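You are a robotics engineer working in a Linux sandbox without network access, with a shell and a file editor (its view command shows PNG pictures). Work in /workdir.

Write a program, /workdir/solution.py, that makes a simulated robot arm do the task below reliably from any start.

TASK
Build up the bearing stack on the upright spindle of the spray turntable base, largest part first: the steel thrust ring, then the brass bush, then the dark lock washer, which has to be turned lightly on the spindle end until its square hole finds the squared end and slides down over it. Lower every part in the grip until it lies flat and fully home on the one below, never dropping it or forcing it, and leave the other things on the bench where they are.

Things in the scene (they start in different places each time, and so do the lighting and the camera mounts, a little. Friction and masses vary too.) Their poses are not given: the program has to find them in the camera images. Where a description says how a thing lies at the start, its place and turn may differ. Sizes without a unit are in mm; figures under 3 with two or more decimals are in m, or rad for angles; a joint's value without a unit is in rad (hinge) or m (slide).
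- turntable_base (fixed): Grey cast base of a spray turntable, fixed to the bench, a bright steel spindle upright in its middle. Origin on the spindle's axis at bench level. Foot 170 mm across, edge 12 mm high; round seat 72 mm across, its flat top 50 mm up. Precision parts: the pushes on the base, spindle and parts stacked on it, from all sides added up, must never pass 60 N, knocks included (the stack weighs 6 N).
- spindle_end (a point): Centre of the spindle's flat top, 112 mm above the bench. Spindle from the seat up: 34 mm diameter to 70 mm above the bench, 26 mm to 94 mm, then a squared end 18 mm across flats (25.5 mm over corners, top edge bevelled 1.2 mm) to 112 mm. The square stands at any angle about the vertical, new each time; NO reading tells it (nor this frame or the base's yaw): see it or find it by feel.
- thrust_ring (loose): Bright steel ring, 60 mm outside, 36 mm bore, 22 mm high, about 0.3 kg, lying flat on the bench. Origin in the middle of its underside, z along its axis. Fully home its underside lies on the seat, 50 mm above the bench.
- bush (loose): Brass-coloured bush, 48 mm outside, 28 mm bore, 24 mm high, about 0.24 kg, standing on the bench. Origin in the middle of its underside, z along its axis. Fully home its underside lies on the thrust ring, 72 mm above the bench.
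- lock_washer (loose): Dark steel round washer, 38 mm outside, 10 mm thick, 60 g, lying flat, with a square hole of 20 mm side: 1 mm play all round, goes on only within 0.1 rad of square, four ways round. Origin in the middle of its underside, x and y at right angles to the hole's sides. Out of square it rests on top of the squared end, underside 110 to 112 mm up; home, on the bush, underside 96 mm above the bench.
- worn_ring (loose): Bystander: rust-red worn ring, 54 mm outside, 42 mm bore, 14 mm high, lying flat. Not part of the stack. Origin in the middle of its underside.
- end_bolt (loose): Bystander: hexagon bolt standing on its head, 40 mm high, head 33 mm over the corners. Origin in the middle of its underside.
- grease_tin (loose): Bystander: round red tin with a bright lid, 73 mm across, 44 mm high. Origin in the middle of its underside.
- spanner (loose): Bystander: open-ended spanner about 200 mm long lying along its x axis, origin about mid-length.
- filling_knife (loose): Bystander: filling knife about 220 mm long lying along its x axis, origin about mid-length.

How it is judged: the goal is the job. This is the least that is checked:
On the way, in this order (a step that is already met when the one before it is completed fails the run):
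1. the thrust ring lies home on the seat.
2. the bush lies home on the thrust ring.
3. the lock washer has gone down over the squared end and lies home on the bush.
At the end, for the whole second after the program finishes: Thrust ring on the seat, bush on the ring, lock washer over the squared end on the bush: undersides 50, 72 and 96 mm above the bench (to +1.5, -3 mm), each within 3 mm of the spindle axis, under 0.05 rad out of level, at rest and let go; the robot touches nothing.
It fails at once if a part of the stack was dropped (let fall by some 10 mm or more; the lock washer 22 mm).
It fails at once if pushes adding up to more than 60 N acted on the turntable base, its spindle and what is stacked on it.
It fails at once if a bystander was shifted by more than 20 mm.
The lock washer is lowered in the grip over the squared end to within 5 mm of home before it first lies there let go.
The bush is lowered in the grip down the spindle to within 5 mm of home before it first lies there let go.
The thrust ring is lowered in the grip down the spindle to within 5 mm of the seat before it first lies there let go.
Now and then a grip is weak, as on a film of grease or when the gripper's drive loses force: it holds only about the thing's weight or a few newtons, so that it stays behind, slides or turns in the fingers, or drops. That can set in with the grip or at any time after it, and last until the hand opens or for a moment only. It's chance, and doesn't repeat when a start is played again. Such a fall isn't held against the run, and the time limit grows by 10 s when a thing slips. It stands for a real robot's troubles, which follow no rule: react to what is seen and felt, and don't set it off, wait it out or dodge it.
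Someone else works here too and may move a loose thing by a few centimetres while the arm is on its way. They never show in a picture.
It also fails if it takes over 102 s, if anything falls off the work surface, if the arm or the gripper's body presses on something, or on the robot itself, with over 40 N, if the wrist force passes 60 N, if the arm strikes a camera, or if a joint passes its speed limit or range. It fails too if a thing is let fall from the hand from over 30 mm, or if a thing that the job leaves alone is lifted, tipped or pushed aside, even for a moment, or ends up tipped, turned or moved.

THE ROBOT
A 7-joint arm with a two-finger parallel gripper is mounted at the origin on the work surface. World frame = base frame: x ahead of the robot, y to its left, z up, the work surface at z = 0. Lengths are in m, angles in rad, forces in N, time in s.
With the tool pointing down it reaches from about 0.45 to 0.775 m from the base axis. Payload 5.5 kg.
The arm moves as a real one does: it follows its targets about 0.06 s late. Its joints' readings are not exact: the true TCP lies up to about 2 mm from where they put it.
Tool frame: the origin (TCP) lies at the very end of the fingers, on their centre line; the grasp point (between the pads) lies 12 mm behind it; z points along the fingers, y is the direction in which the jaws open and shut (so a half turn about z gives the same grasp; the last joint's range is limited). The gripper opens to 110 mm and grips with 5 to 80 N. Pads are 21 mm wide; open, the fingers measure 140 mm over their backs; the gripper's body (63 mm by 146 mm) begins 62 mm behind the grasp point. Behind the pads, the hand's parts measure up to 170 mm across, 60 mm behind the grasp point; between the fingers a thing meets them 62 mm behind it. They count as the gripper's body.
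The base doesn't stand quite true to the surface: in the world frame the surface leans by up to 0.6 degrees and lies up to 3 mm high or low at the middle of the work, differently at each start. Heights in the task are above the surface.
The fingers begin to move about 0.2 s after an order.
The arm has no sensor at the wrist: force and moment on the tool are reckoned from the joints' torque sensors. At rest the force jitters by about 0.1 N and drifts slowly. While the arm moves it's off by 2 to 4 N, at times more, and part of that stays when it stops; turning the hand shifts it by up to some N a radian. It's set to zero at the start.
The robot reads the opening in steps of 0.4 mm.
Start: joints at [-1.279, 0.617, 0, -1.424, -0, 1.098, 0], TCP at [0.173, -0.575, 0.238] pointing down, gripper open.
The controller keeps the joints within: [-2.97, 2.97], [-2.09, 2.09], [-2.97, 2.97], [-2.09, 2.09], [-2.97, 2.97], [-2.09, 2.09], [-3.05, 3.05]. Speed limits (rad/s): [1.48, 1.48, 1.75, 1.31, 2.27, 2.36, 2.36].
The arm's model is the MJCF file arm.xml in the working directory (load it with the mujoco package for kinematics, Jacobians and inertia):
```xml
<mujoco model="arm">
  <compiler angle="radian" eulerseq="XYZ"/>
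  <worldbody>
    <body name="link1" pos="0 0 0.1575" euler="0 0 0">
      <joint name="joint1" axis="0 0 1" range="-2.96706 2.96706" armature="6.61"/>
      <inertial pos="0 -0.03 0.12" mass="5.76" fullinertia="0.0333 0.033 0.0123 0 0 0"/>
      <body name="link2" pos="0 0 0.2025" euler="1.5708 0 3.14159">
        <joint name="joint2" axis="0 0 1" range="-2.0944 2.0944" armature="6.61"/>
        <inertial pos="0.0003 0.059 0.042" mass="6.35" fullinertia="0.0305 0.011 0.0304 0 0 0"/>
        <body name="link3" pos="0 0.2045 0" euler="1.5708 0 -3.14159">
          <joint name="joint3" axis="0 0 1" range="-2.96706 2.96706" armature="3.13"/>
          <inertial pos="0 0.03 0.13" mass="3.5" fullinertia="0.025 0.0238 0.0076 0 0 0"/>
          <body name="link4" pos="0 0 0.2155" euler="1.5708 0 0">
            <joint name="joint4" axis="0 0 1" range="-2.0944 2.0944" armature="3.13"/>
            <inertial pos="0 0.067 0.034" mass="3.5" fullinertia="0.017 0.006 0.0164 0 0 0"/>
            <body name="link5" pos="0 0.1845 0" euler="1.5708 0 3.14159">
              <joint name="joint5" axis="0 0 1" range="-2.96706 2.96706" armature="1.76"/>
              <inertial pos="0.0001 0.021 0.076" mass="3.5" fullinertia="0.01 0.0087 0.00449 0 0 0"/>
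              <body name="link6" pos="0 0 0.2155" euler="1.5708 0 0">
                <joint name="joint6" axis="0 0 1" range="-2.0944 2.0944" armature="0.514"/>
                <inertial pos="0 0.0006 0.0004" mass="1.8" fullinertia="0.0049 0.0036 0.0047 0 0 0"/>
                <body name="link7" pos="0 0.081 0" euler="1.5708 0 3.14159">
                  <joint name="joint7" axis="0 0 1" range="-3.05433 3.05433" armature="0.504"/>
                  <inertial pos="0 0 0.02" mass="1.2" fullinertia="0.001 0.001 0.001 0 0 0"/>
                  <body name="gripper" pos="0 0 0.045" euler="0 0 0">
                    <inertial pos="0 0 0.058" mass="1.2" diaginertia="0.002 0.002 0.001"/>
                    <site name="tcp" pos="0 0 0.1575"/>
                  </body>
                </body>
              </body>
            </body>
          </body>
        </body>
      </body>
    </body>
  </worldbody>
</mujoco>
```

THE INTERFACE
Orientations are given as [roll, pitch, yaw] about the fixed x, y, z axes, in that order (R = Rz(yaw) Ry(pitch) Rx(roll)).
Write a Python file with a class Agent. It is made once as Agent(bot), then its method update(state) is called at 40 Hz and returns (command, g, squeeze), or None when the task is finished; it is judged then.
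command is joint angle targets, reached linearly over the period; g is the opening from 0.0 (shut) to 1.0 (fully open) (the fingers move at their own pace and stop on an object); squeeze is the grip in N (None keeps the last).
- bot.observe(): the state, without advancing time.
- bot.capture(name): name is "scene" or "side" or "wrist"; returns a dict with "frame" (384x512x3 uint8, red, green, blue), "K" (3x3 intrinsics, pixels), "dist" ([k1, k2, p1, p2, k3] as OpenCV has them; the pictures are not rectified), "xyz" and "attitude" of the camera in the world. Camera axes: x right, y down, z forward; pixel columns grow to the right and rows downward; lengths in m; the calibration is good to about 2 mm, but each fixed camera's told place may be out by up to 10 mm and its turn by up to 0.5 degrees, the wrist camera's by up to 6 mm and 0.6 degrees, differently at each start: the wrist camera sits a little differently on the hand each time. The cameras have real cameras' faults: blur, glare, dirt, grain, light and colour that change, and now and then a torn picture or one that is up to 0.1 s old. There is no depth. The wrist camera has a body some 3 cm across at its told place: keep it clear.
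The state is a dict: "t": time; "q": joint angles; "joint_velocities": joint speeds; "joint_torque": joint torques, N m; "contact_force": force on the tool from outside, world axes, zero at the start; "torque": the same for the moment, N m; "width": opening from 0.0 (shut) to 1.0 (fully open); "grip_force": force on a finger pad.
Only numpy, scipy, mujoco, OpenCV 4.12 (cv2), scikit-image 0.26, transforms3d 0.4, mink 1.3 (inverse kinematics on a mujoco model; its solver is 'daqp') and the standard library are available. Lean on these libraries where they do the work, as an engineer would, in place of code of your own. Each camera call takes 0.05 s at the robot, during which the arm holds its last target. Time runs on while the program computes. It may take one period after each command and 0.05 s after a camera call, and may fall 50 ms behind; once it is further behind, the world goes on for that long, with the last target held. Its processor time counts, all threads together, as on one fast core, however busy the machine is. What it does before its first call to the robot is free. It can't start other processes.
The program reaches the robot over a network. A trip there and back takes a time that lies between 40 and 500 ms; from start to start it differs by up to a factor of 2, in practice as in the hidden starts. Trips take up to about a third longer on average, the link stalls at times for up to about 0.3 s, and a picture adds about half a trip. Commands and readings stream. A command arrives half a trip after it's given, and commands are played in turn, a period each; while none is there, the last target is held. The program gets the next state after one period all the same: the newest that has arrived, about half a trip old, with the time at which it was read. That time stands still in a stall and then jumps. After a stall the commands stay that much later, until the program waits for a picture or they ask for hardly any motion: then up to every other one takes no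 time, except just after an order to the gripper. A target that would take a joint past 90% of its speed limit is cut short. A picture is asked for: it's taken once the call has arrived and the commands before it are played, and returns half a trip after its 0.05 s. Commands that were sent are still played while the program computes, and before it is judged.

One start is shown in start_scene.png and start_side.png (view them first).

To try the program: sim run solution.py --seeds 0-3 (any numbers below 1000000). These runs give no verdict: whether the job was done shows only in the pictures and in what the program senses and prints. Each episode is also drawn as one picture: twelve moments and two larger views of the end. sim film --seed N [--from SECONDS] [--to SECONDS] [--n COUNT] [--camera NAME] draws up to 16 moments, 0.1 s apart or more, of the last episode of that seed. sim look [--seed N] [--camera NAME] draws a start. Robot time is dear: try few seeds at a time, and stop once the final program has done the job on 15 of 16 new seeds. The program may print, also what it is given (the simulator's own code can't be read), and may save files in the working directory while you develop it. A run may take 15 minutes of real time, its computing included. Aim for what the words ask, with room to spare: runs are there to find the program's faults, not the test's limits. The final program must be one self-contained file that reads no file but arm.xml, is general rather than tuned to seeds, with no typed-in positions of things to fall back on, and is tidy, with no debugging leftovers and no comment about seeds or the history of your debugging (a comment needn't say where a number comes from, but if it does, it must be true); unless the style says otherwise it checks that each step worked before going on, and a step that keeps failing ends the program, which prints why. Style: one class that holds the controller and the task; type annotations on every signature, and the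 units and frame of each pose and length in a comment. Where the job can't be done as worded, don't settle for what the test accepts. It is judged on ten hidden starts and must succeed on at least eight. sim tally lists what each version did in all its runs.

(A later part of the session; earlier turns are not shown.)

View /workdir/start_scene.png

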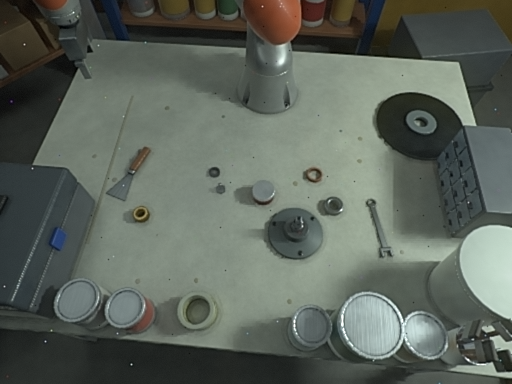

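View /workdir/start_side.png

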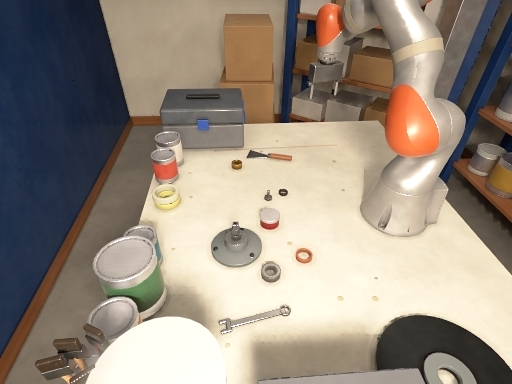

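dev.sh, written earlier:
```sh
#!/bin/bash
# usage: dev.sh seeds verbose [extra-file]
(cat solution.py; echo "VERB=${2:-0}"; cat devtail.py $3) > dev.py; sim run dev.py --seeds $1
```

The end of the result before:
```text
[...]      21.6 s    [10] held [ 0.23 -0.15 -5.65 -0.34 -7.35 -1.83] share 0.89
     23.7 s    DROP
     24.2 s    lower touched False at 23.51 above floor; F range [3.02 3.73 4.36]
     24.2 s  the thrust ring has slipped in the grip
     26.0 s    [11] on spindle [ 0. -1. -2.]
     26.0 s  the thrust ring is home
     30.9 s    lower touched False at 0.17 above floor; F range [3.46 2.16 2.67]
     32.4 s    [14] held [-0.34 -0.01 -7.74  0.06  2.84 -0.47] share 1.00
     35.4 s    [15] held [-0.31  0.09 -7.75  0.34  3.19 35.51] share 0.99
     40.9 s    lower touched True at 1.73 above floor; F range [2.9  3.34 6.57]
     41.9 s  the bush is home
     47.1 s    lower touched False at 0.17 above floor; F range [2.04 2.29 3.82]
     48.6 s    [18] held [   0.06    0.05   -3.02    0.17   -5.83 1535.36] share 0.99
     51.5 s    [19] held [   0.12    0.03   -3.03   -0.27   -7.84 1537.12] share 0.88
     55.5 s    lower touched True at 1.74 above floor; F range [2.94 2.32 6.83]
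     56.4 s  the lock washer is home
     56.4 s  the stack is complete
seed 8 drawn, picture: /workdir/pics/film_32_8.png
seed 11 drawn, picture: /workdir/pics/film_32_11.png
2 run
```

```bash
cd /workdir; awk 'length>100' solution.py; sim run solution.py --seeds 101-108
```

```text
seed 101: ran (58.64 s, 0.98 s of it while the program computed)
  peaks (forces smoothed over 0.04 s; joint_speed as a share of its limit): {'wrist_N': 12.0, 'joint_speed': 0.7}
  printed:
     25.9 s  the thrust ring is home
     42.2 s  the bush is home
     57.2 s  the lock washer is home
     57.2 s  the stack is complete
seed 102: ran (56.31 s, 1.02 s of it while the program computed)
  peaks (forces smoothed over 0.04 s; joint_speed as a share of its limit): {'wrist_N': 10.98, 'joint_speed': 0.7}; upsets: ['thrust_ring was moved 26 mm at 10.7 s']
  printed:
     25.0 s  the thrust ring is home
     41.1 s  the bush is home
     54.9 s  the lock washer is home
     54.9 s  the stack is complete
seed 103: ran (68.08 s, 0.94 s of it while the program computed)
  peaks (forces smoothed over 0.04 s; joint_speed as a share of its limit): {'wrist_N': 13.03, 'joint_speed': 0.69}; upsets: ['thrust_ring was moved 18 mm at 12.2 s']
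  printed:
     28.4 s  the thrust ring is home
     34.1 s  the bush is not held firmly
     50.0 s  the bush is home
     66.6 s  the lock washer is home
     66.6 s  the stack is complete
seed 104: ran (57.82 s, 0.98 s of it while the program computed)
  peaks (forces smoothed over 0.04 s; joint_speed as a share of its limit): {'wrist_N': 10.65, 'joint_speed': 0.7}
  printed:
     26.6 s  the thrust ring is home
     41.8 s  the bush is home
     56.3 s  the lock washer is home
     56.3 s  the stack is complete
seed 105: ran (58.28 s, 0.96 s of it while the program computed)
  peaks (forces smoothed over 0.04 s; joint_speed as a share of its limit): {'wrist_N': 10.86, 'joint_speed': 0.7}; upsets: ['thrust_ring was moved 29 mm at 11.1 s']
  printed:
     26.9 s  the thrust ring is home
     43.6 s  the bush is home
     56.8 s  the lock washer is home
     56.8 s  the stack is complete
seed 106: ran (71.59 s, 1.07 s of it while the program computed)
  peaks (forces smoothed over 0.04 s; joint_speed as a share of its limit): {'wrist_N': 13.61, 'joint_speed': 0.7}
  printed:
     28.7 s  the thrust ring is home
     35.5 s  the bush is not held firmly
     54.2 s  the bush is home
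     70.1 s  the lock washer is home
     70.1 s  the stack is complete
seed 107: ran (73.13 s, 1.24 s of it while the program computed)
  peaks (forces smoothed over 0.04 s; joint_speed as a share of its limit): {'wrist_N': 10.0, 'joint_speed': 0.7}
  printed:
     16.7 s  the thrust ring is not held firmly
     24.9 s  the thrust ring is not held firmly
     42.0 s  the thrust ring is home
     58.7 s  the bush is home
     71.7 s  the lock washer is home
     71.7 s  the stack is complete
seed 108: ran (57.03 s, 0.91 s of it while the program computed)
  peaks (forces smoothed over 0.04 s; joint_speed as a share of its limit): {'wrist_N': 10.12, 'joint_speed': 0.7}; upsets: ['thrust_ring was moved 27 mm at 7.6 s']
  printed:
     25.6 s  the thrust ring is home
     41.5 s  the bush is home
     55.5 s  the lock washer is home
     55.5 s  the stack is complete
seed 101 drawn, picture: /workdir/pics/film_40_101.png
seed 102 drawn, picture: /workdir/pics/film_40_102.png
seed 103 drawn, picture: /workdir/pics/film_40_103.png
seed 104 drawn, picture: /workdir/pics/film_40_104.png
seed 105 drawn, picture: /workdir/pics/film_40_105.png
seed 106 drawn, picture: /workdir/pics/film_40_106.png
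seed 107 drawn, picture: /workdir/pics/film_40_107.png
seed 108 drawn, picture: /workdir/pics/film_40_108.png
8 run
```

```bash
cd /workdir; cat > ends.py <<'E'
import cv2,glob,sys,numpy as np
T=[]
for s in sys.argv[1:]:
    im=cv2.imread(sorted(glob.glob(f'pics/film_*_{s}.png'))[-1]); a=im[70:180,45:255]; b=im[520:630,945:1155]
    g=lambda x:cv2.convertScaleAbs(x,alpha=140/np.median(x))
    t=np.hstack([g(im[700:1125,130:530]),cv2.resize(np.vstack([g(a),g(b)]),(400,425),interpolation=cv2.INTER_CUBIC),cv2.resize(g(im[830:1000,800:960]),(200,425))[:, :0]]); cv2.putText(t,s,(5,25),0,.8,(0,255,255),2); T.append(t)
cv2.imwrite('m.png',np.vstack([np.hstack(T[i:i+2]) for i in range(0,len(T),2)]))
E
python ends.py $(seq 101 108)
```

View /workdir/m.png

```bash
cd /workdir; sim film --seed 107 --from 15 --to 26 --n 16 --camera wrist
```

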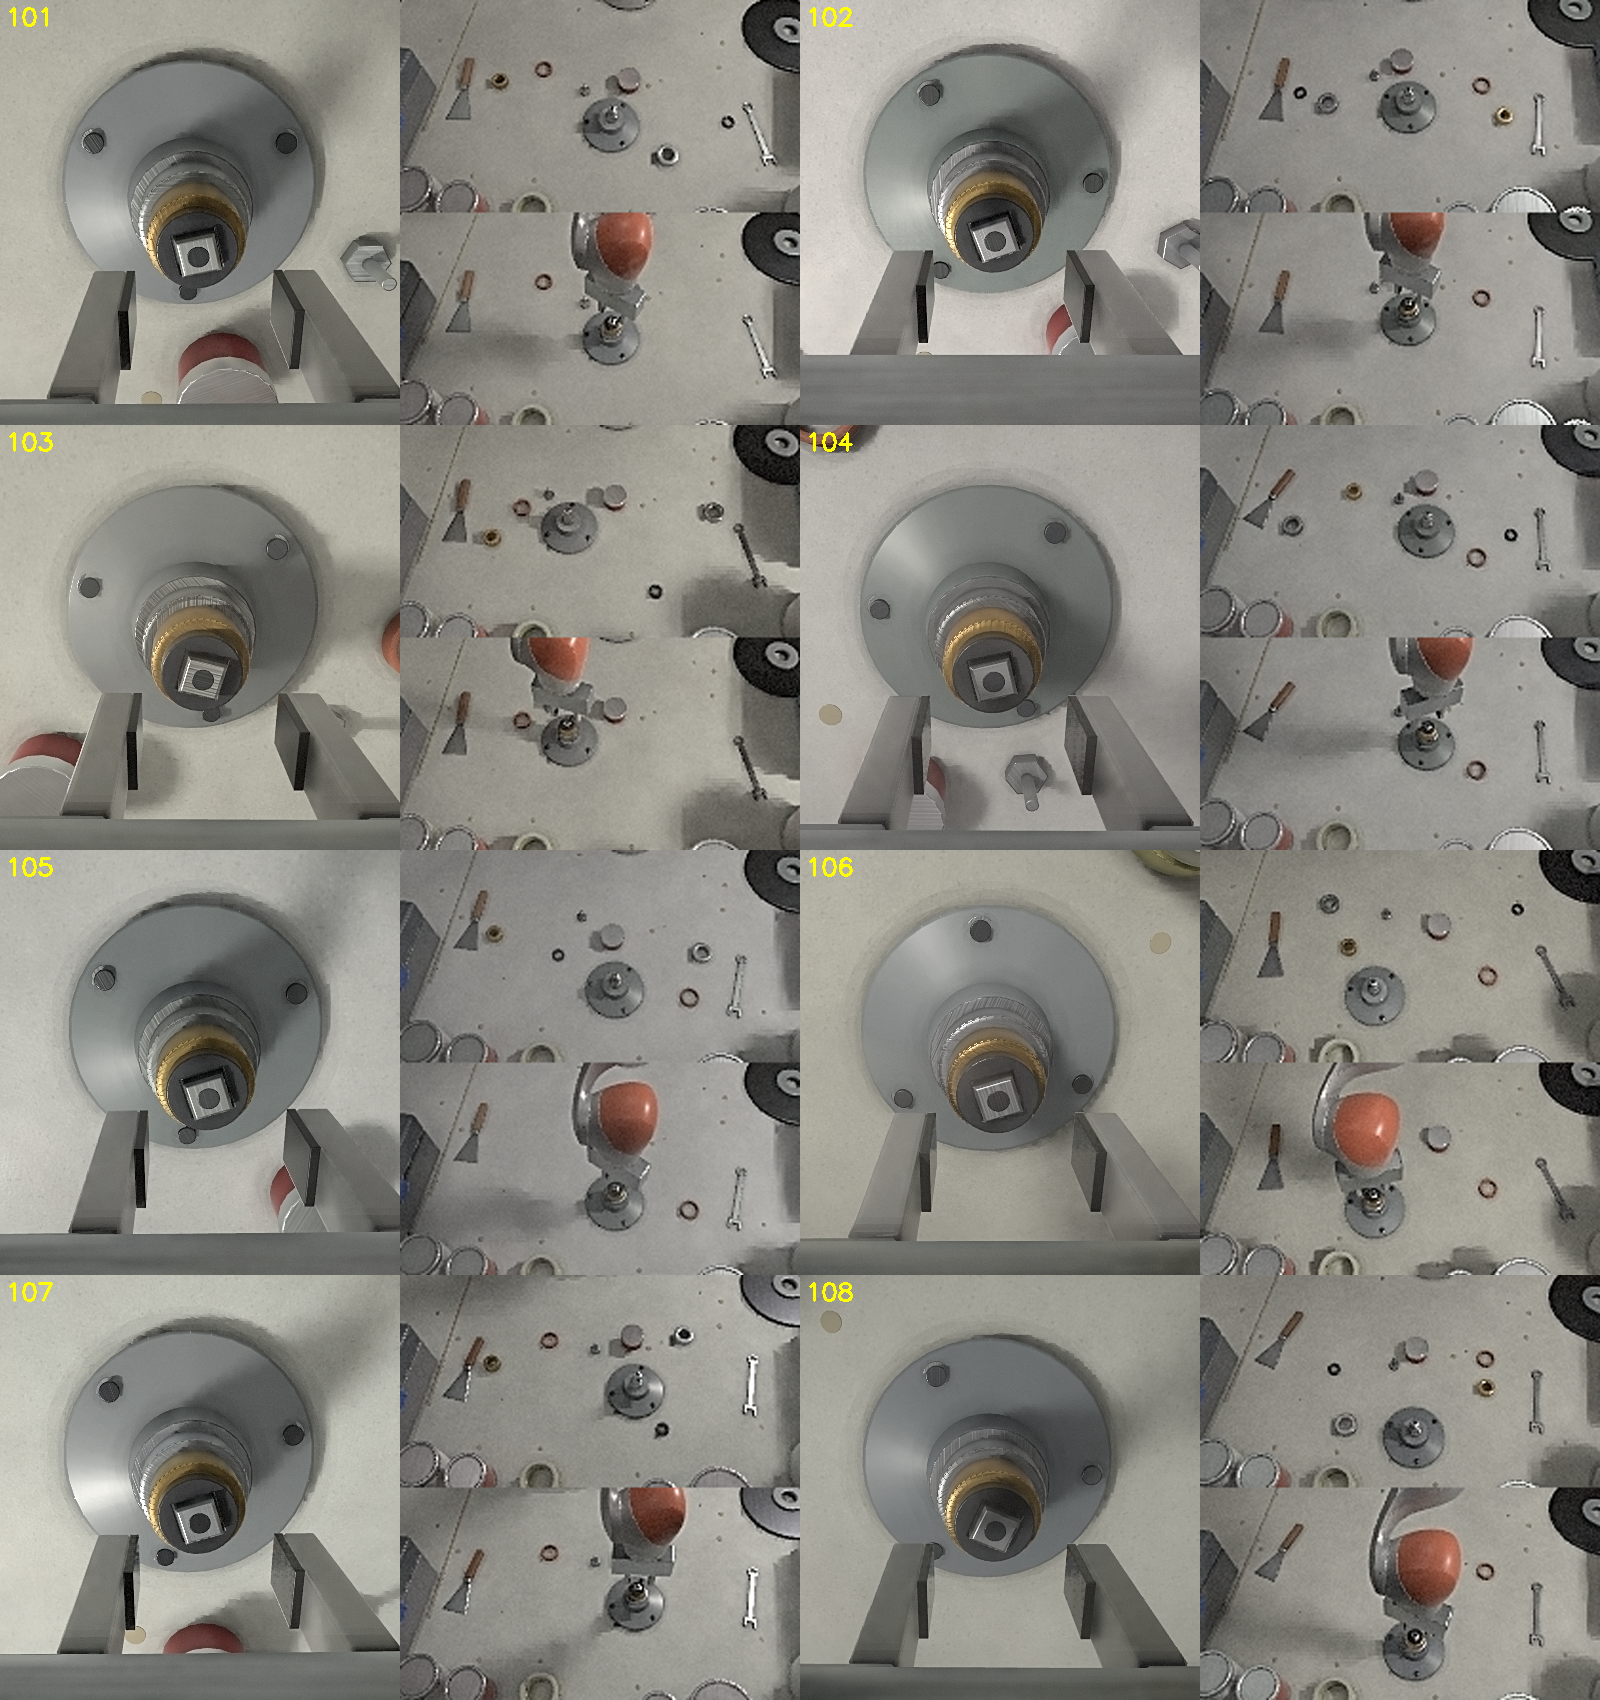

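```text
picture: /workdir/pics/part_0_107.png
```

View /workdir/pics/part_0_107.png

```bash
cd /workdir; f=$(sim film --seed 105 --from 30.5 --to 35 --n 8 --camera wrist | sed 's/picture: //'); cp $f m0.png; sim run solution.py --seeds 109-116; python ends.py $(seq 109 116)
```

View /workdir/m0.png

View /workdir/m.png

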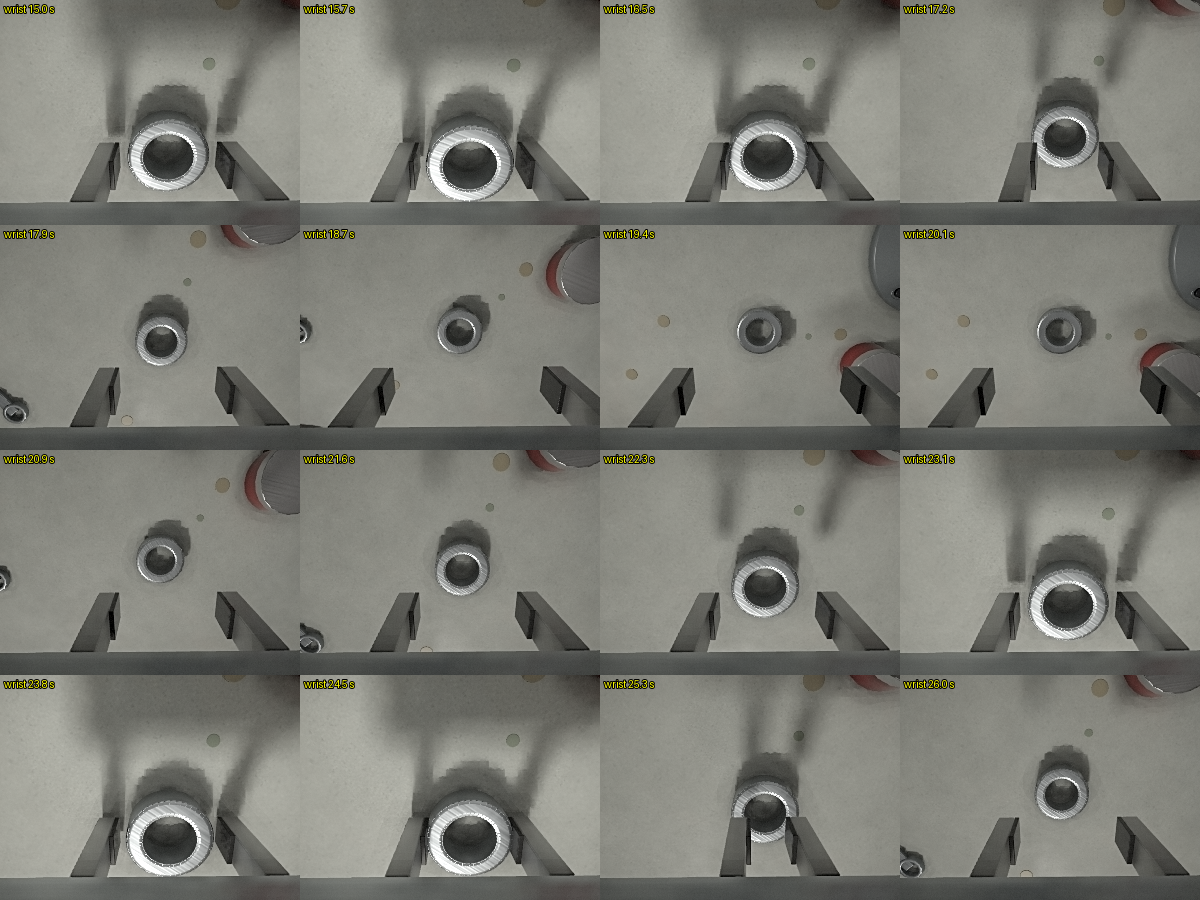

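```text
seed 109: ran (58.85 s, 1.03 s of it while the program computed)
  peaks (forces smoothed over 0.04 s; joint_speed as a share of its limit): {'wrist_N': 12.88, 'joint_speed': 0.7}
  printed:
     27.7 s  the thrust ring is home
     43.3 s  the bush is home
     57.4 s  the lock washer is home
     57.4 s  the stack is complete
seed 110: ran (58.54 s, 1.05 s of it while the program computed)
  peaks (forces smoothed over 0.04 s; joint_speed as a share of its limit): {'wrist_N': 13.11, 'joint_speed': 0.69}
  printed:
     28.0 s  the thrust ring is home
     44.1 s  the bush is home
     57.0 s  the lock washer is home
     57.0 s  the stack is complete
seed 111: ran (59.63 s, 1.06 s of it while the program computed)
  peaks (forces smoothed over 0.04 s; joint_speed as a share of its limit): {'wrist_N': 11.23, 'joint_speed': 0.69}
  printed:
     26.2 s  the thrust ring is home
     44.1 s  the bush is home
     58.2 s  the lock washer is home
     58.2 s  the stack is complete
seed 112: ran (55.93 s, 1.01 s of it while the program computed)
  peaks (forces smoothed over 0.04 s; joint_speed as a share of its limit): {'wrist_N': 8.82, 'joint_speed': 0.69}
  printed:
     25.5 s  the thrust ring is home
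     40.0 s  the bush is home
     54.5 s  the lock washer is home
     54.5 s  the stack is complete
seed 113: ran (60.24 s, 0.98 s of it while the program computed)
  peaks (forces smoothed over 0.04 s; joint_speed as a share of its limit): {'wrist_N': 13.03, 'joint_speed': 0.69}
  printed:
     26.4 s  the thrust ring is home
     44.0 s  the bush is home
     58.8 s  the lock washer is home
     58.8 s  the stack is complete
seed 114: ran (64.68 s, 1.12 s of it while the program computed)
  peaks (forces smoothed over 0.04 s; joint_speed as a share of its limit): {'wrist_N': 12.37, 'joint_speed': 0.7}
  printed:
     25.9 s  the thrust ring is home
     42.4 s  the bush is home
     48.5 s  the lock washer is not held firmly
     63.2 s  the lock washer is home
     63.2 s  the stack is complete
seed 115: ran (57.04 s, 0.97 s of it while the program computed)
  peaks (forces smoothed over 0.04 s; joint_speed as a share of its limit): {'wrist_N': 13.98, 'joint_speed': 0.7}
  printed:
     25.5 s  the thrust ring is home
     41.3 s  the bush is home
     55.6 s  the lock washer is home
     55.6 s  the stack is complete
seed 116: ran (58.33 s, 1.01 s of it while the program computed)
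  peaks (forces smoothed over 0.04 s; joint_speed as a share of its limit): {'wrist_N': 12.27, 'joint_speed': 0.7}
  printed:
     26.2 s  the thrust ring is home
     43.5 s  the bush is home
     56.9 s  the lock washer is home
     56.9 s  the stack is complete
seed 109 drawn, picture: /workdir/pics/film_48_109.png
seed 110 drawn, picture: /workdir/pics/film_48_110.png
seed 111 drawn, picture: /workdir/pics/film_48_111.png
seed 112 drawn, picture: /workdir/pics/film_48_112.png
seed 113 drawn, picture: /workdir/pics/film_48_113.png
seed 114 drawn, picture: /workdir/pics/film_48_114.png
seed 115 drawn, picture: /workdir/pics/film_48_115.png
seed 116 drawn, picture: /workdir/pics/film_48_116.png
8 run
```

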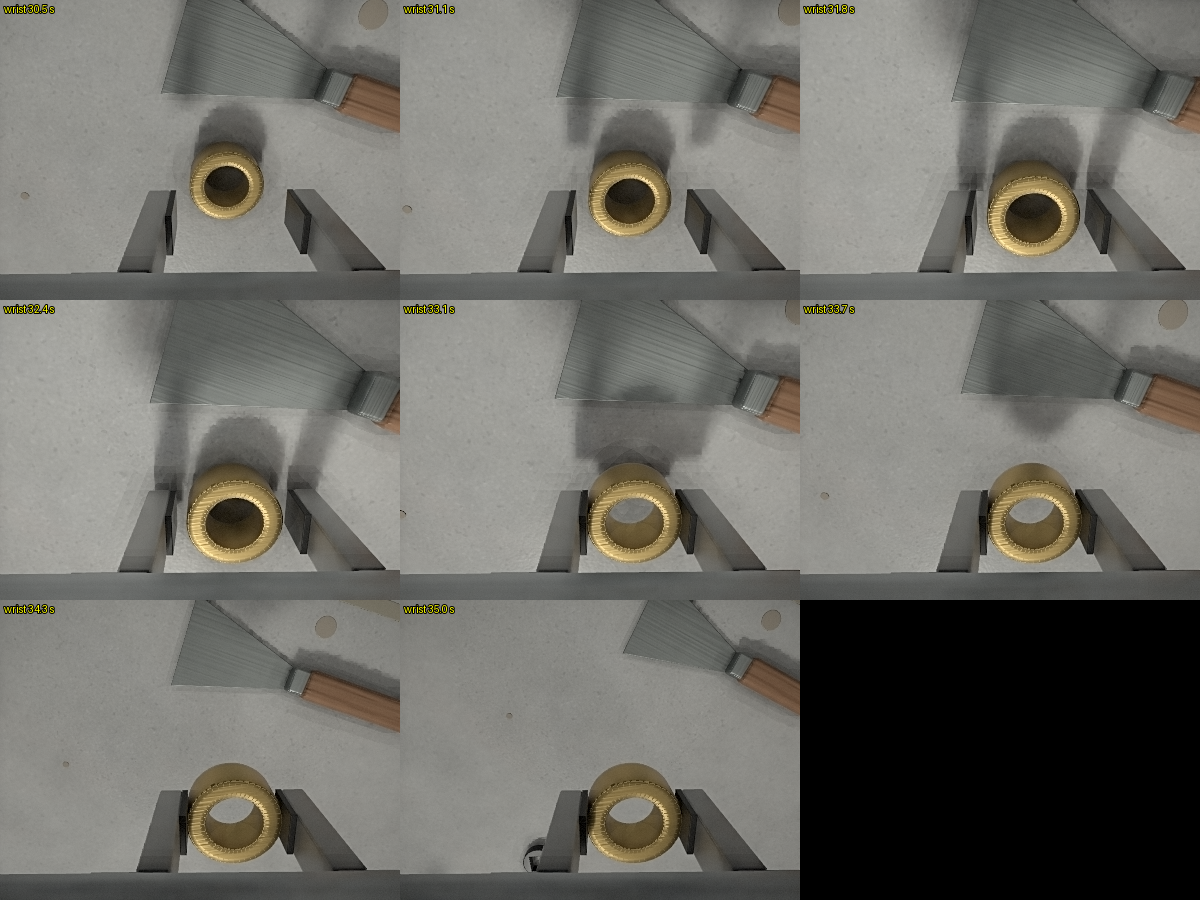

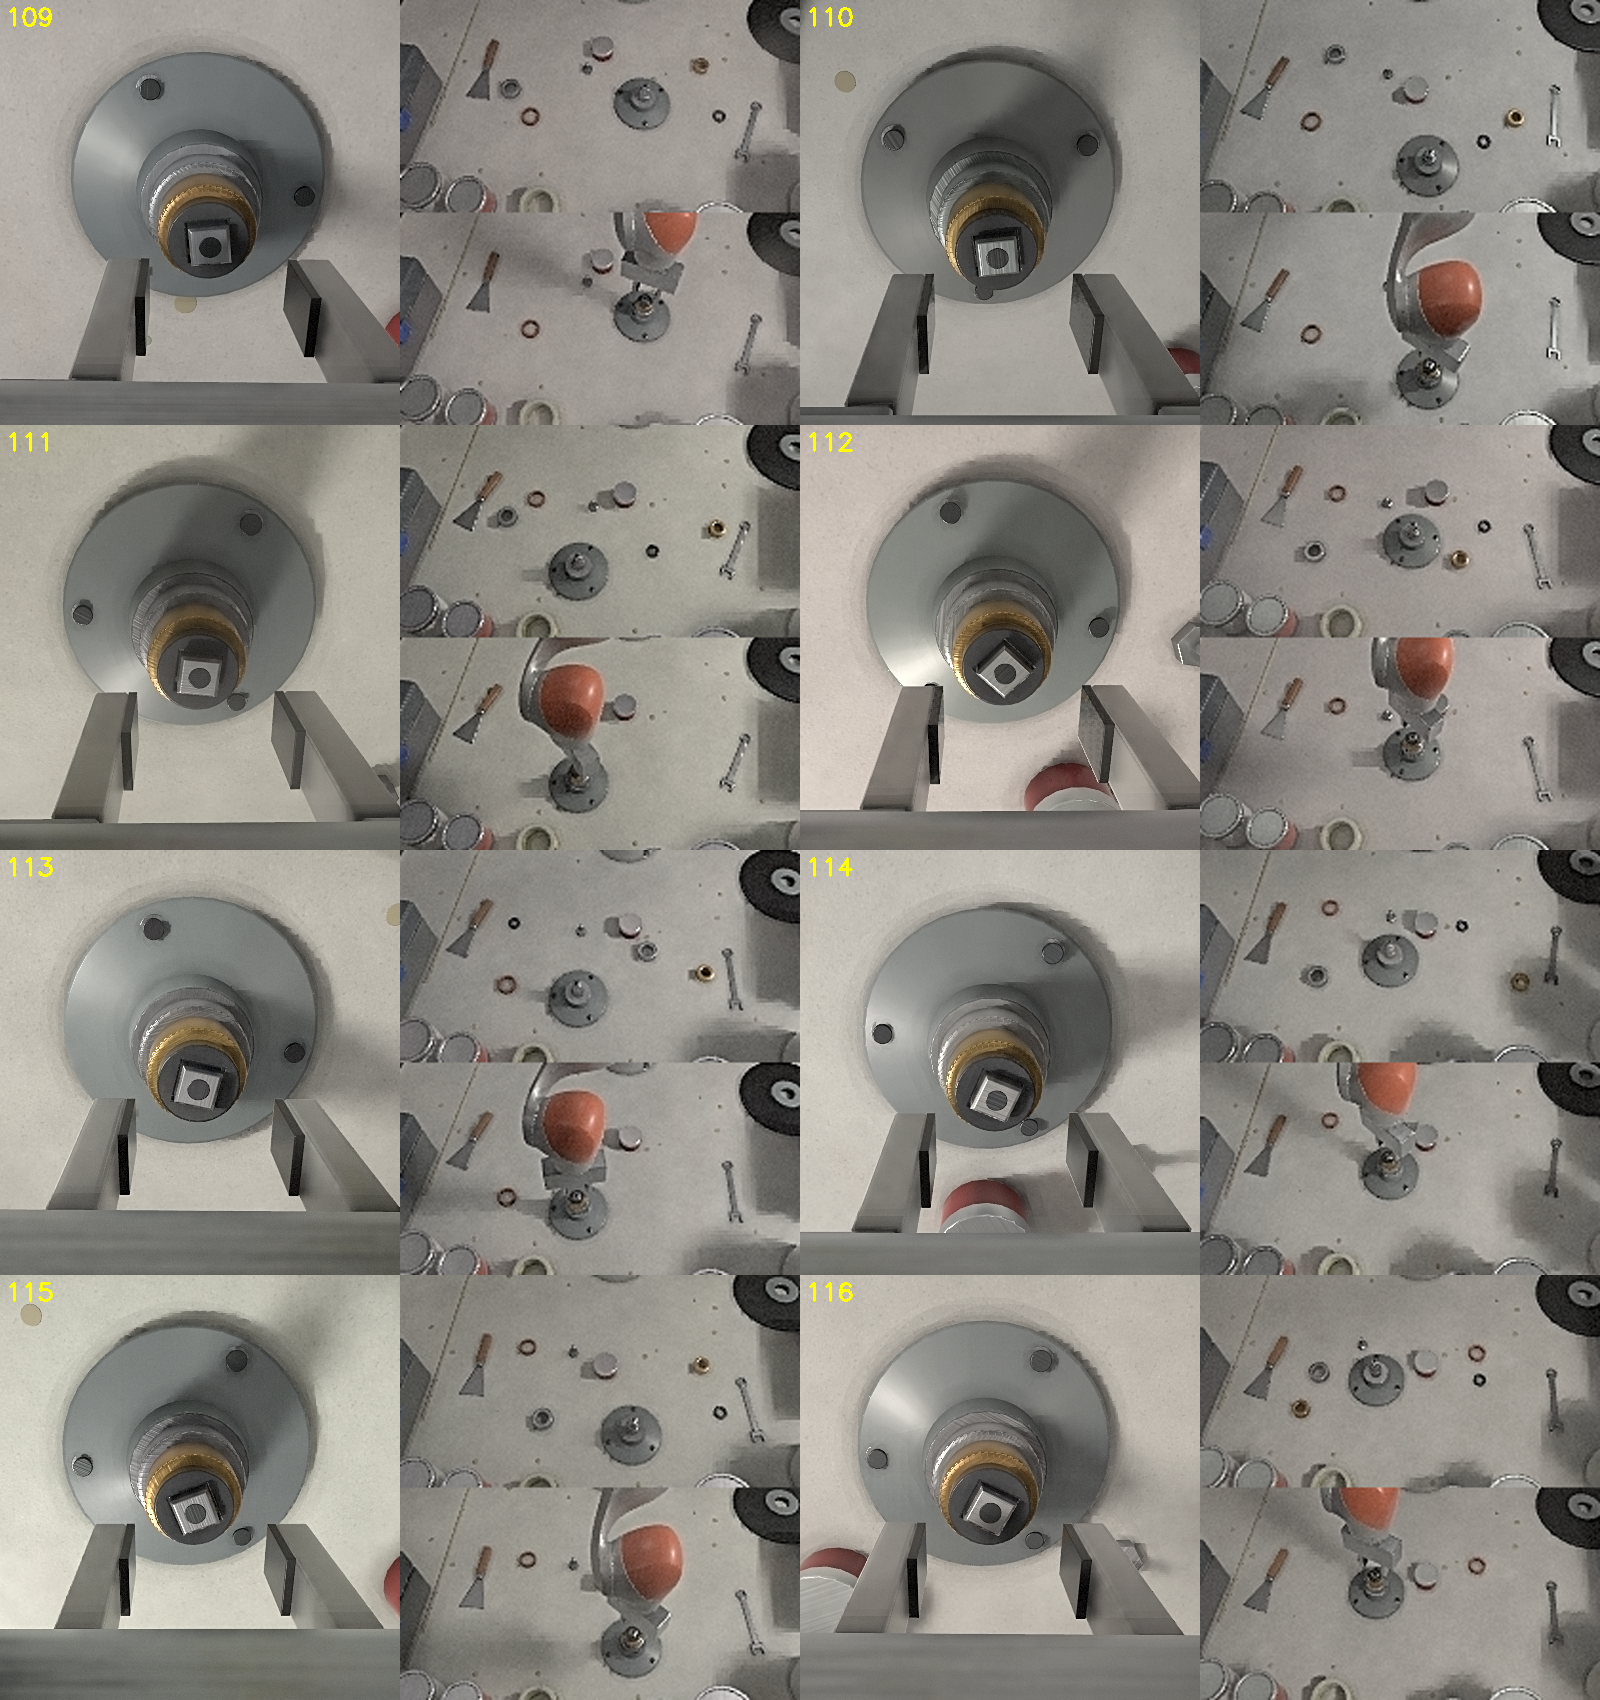

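```bash
cd /workdir; mkdir -p dev; mv cal.py clut.py dev.py dev.sh devtail.py drop.py ed.py ends.py fp.py idstat.py off.py probe*.py show.py sp.py vis.py l.txt m*.png data dev/; rm -rf __pycache__; python - <<'E'
import ast,re
s=open('solution.py').read(); t=ast.parse(s)
print('classes',[n.name for n in ast.walk(t) if isinstance(n,ast.ClassDef)],'lines',s.count('\n'))
F=[n for n in ast.walk(t) if isinstance(n,ast.FunctionDef)]
print('unannotated',[f.name for f in F if f.returns is None or any(a.annotation is None and a.arg!='self' for a in f.args.args)])
print('unused',[n for n in {f.name for f in F}|set(re.findall(r'\b[A-Z_]{4,}\b',s)) if len(re.findall(r'\b'+n+r'\b',s))<2])
E
sim tally | tail -25; ls
```

```text
classes ['Agent'] lines 919
unannotated []
unused ['WARP_INVERSE_MAP', '__init__']
version 1, probe.py: 2 runs, on seeds 1-2; peak wrist force 10 N, highest fall 0 mm, largest shift of a thing to be left alone 0 mm
version 2, probe2.py: 2 runs, on seeds 1-2; peak wrist force 42 N, highest fall 0 mm, largest shift of a thing to be left alone 0 mm
version 3, dev.py: 2 runs, on seeds 1-2; peak wrist force 13 N, highest fall 0 mm, largest shift of a thing to be left alone 0 mm
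version 4, dev.py: 8 runs, on seeds 3-10; peak wrist force 15 N, highest fall 0 mm, largest shift of a thing to be left alone 0 mm
version 5, dev.py: 4 runs, on seeds 2,4-6; peak wrist force 15 N, highest fall 92 mm, largest shift of a thing to be left alone 0 mm
version 6, dev.py: 8 runs, on seeds 2-8,10; peak wrist force 19 N, highest fall 41 mm, largest shift of a thing to be left alone 0 mm
version 7, dev.py: 4 runs, on seeds 4-5,11-12; peak wrist force 18 N, highest fall 0 mm, largest shift of a thing to be left alone 0 mm
version 8, dev.py: 2 runs, on seeds 8,11; peak wrist force 11 N, highest fall 5 mm, largest shift of a thing to be left alone 0 mm
version 9, solution.py as it stands: 16 runs, on seeds 101-116; peak wrist force 14 N, highest fall 0 mm, largest shift of a thing to be left alone 0 mm
arm.xml
dev
pics
solution.py
start_scene.png
start_side.png
```

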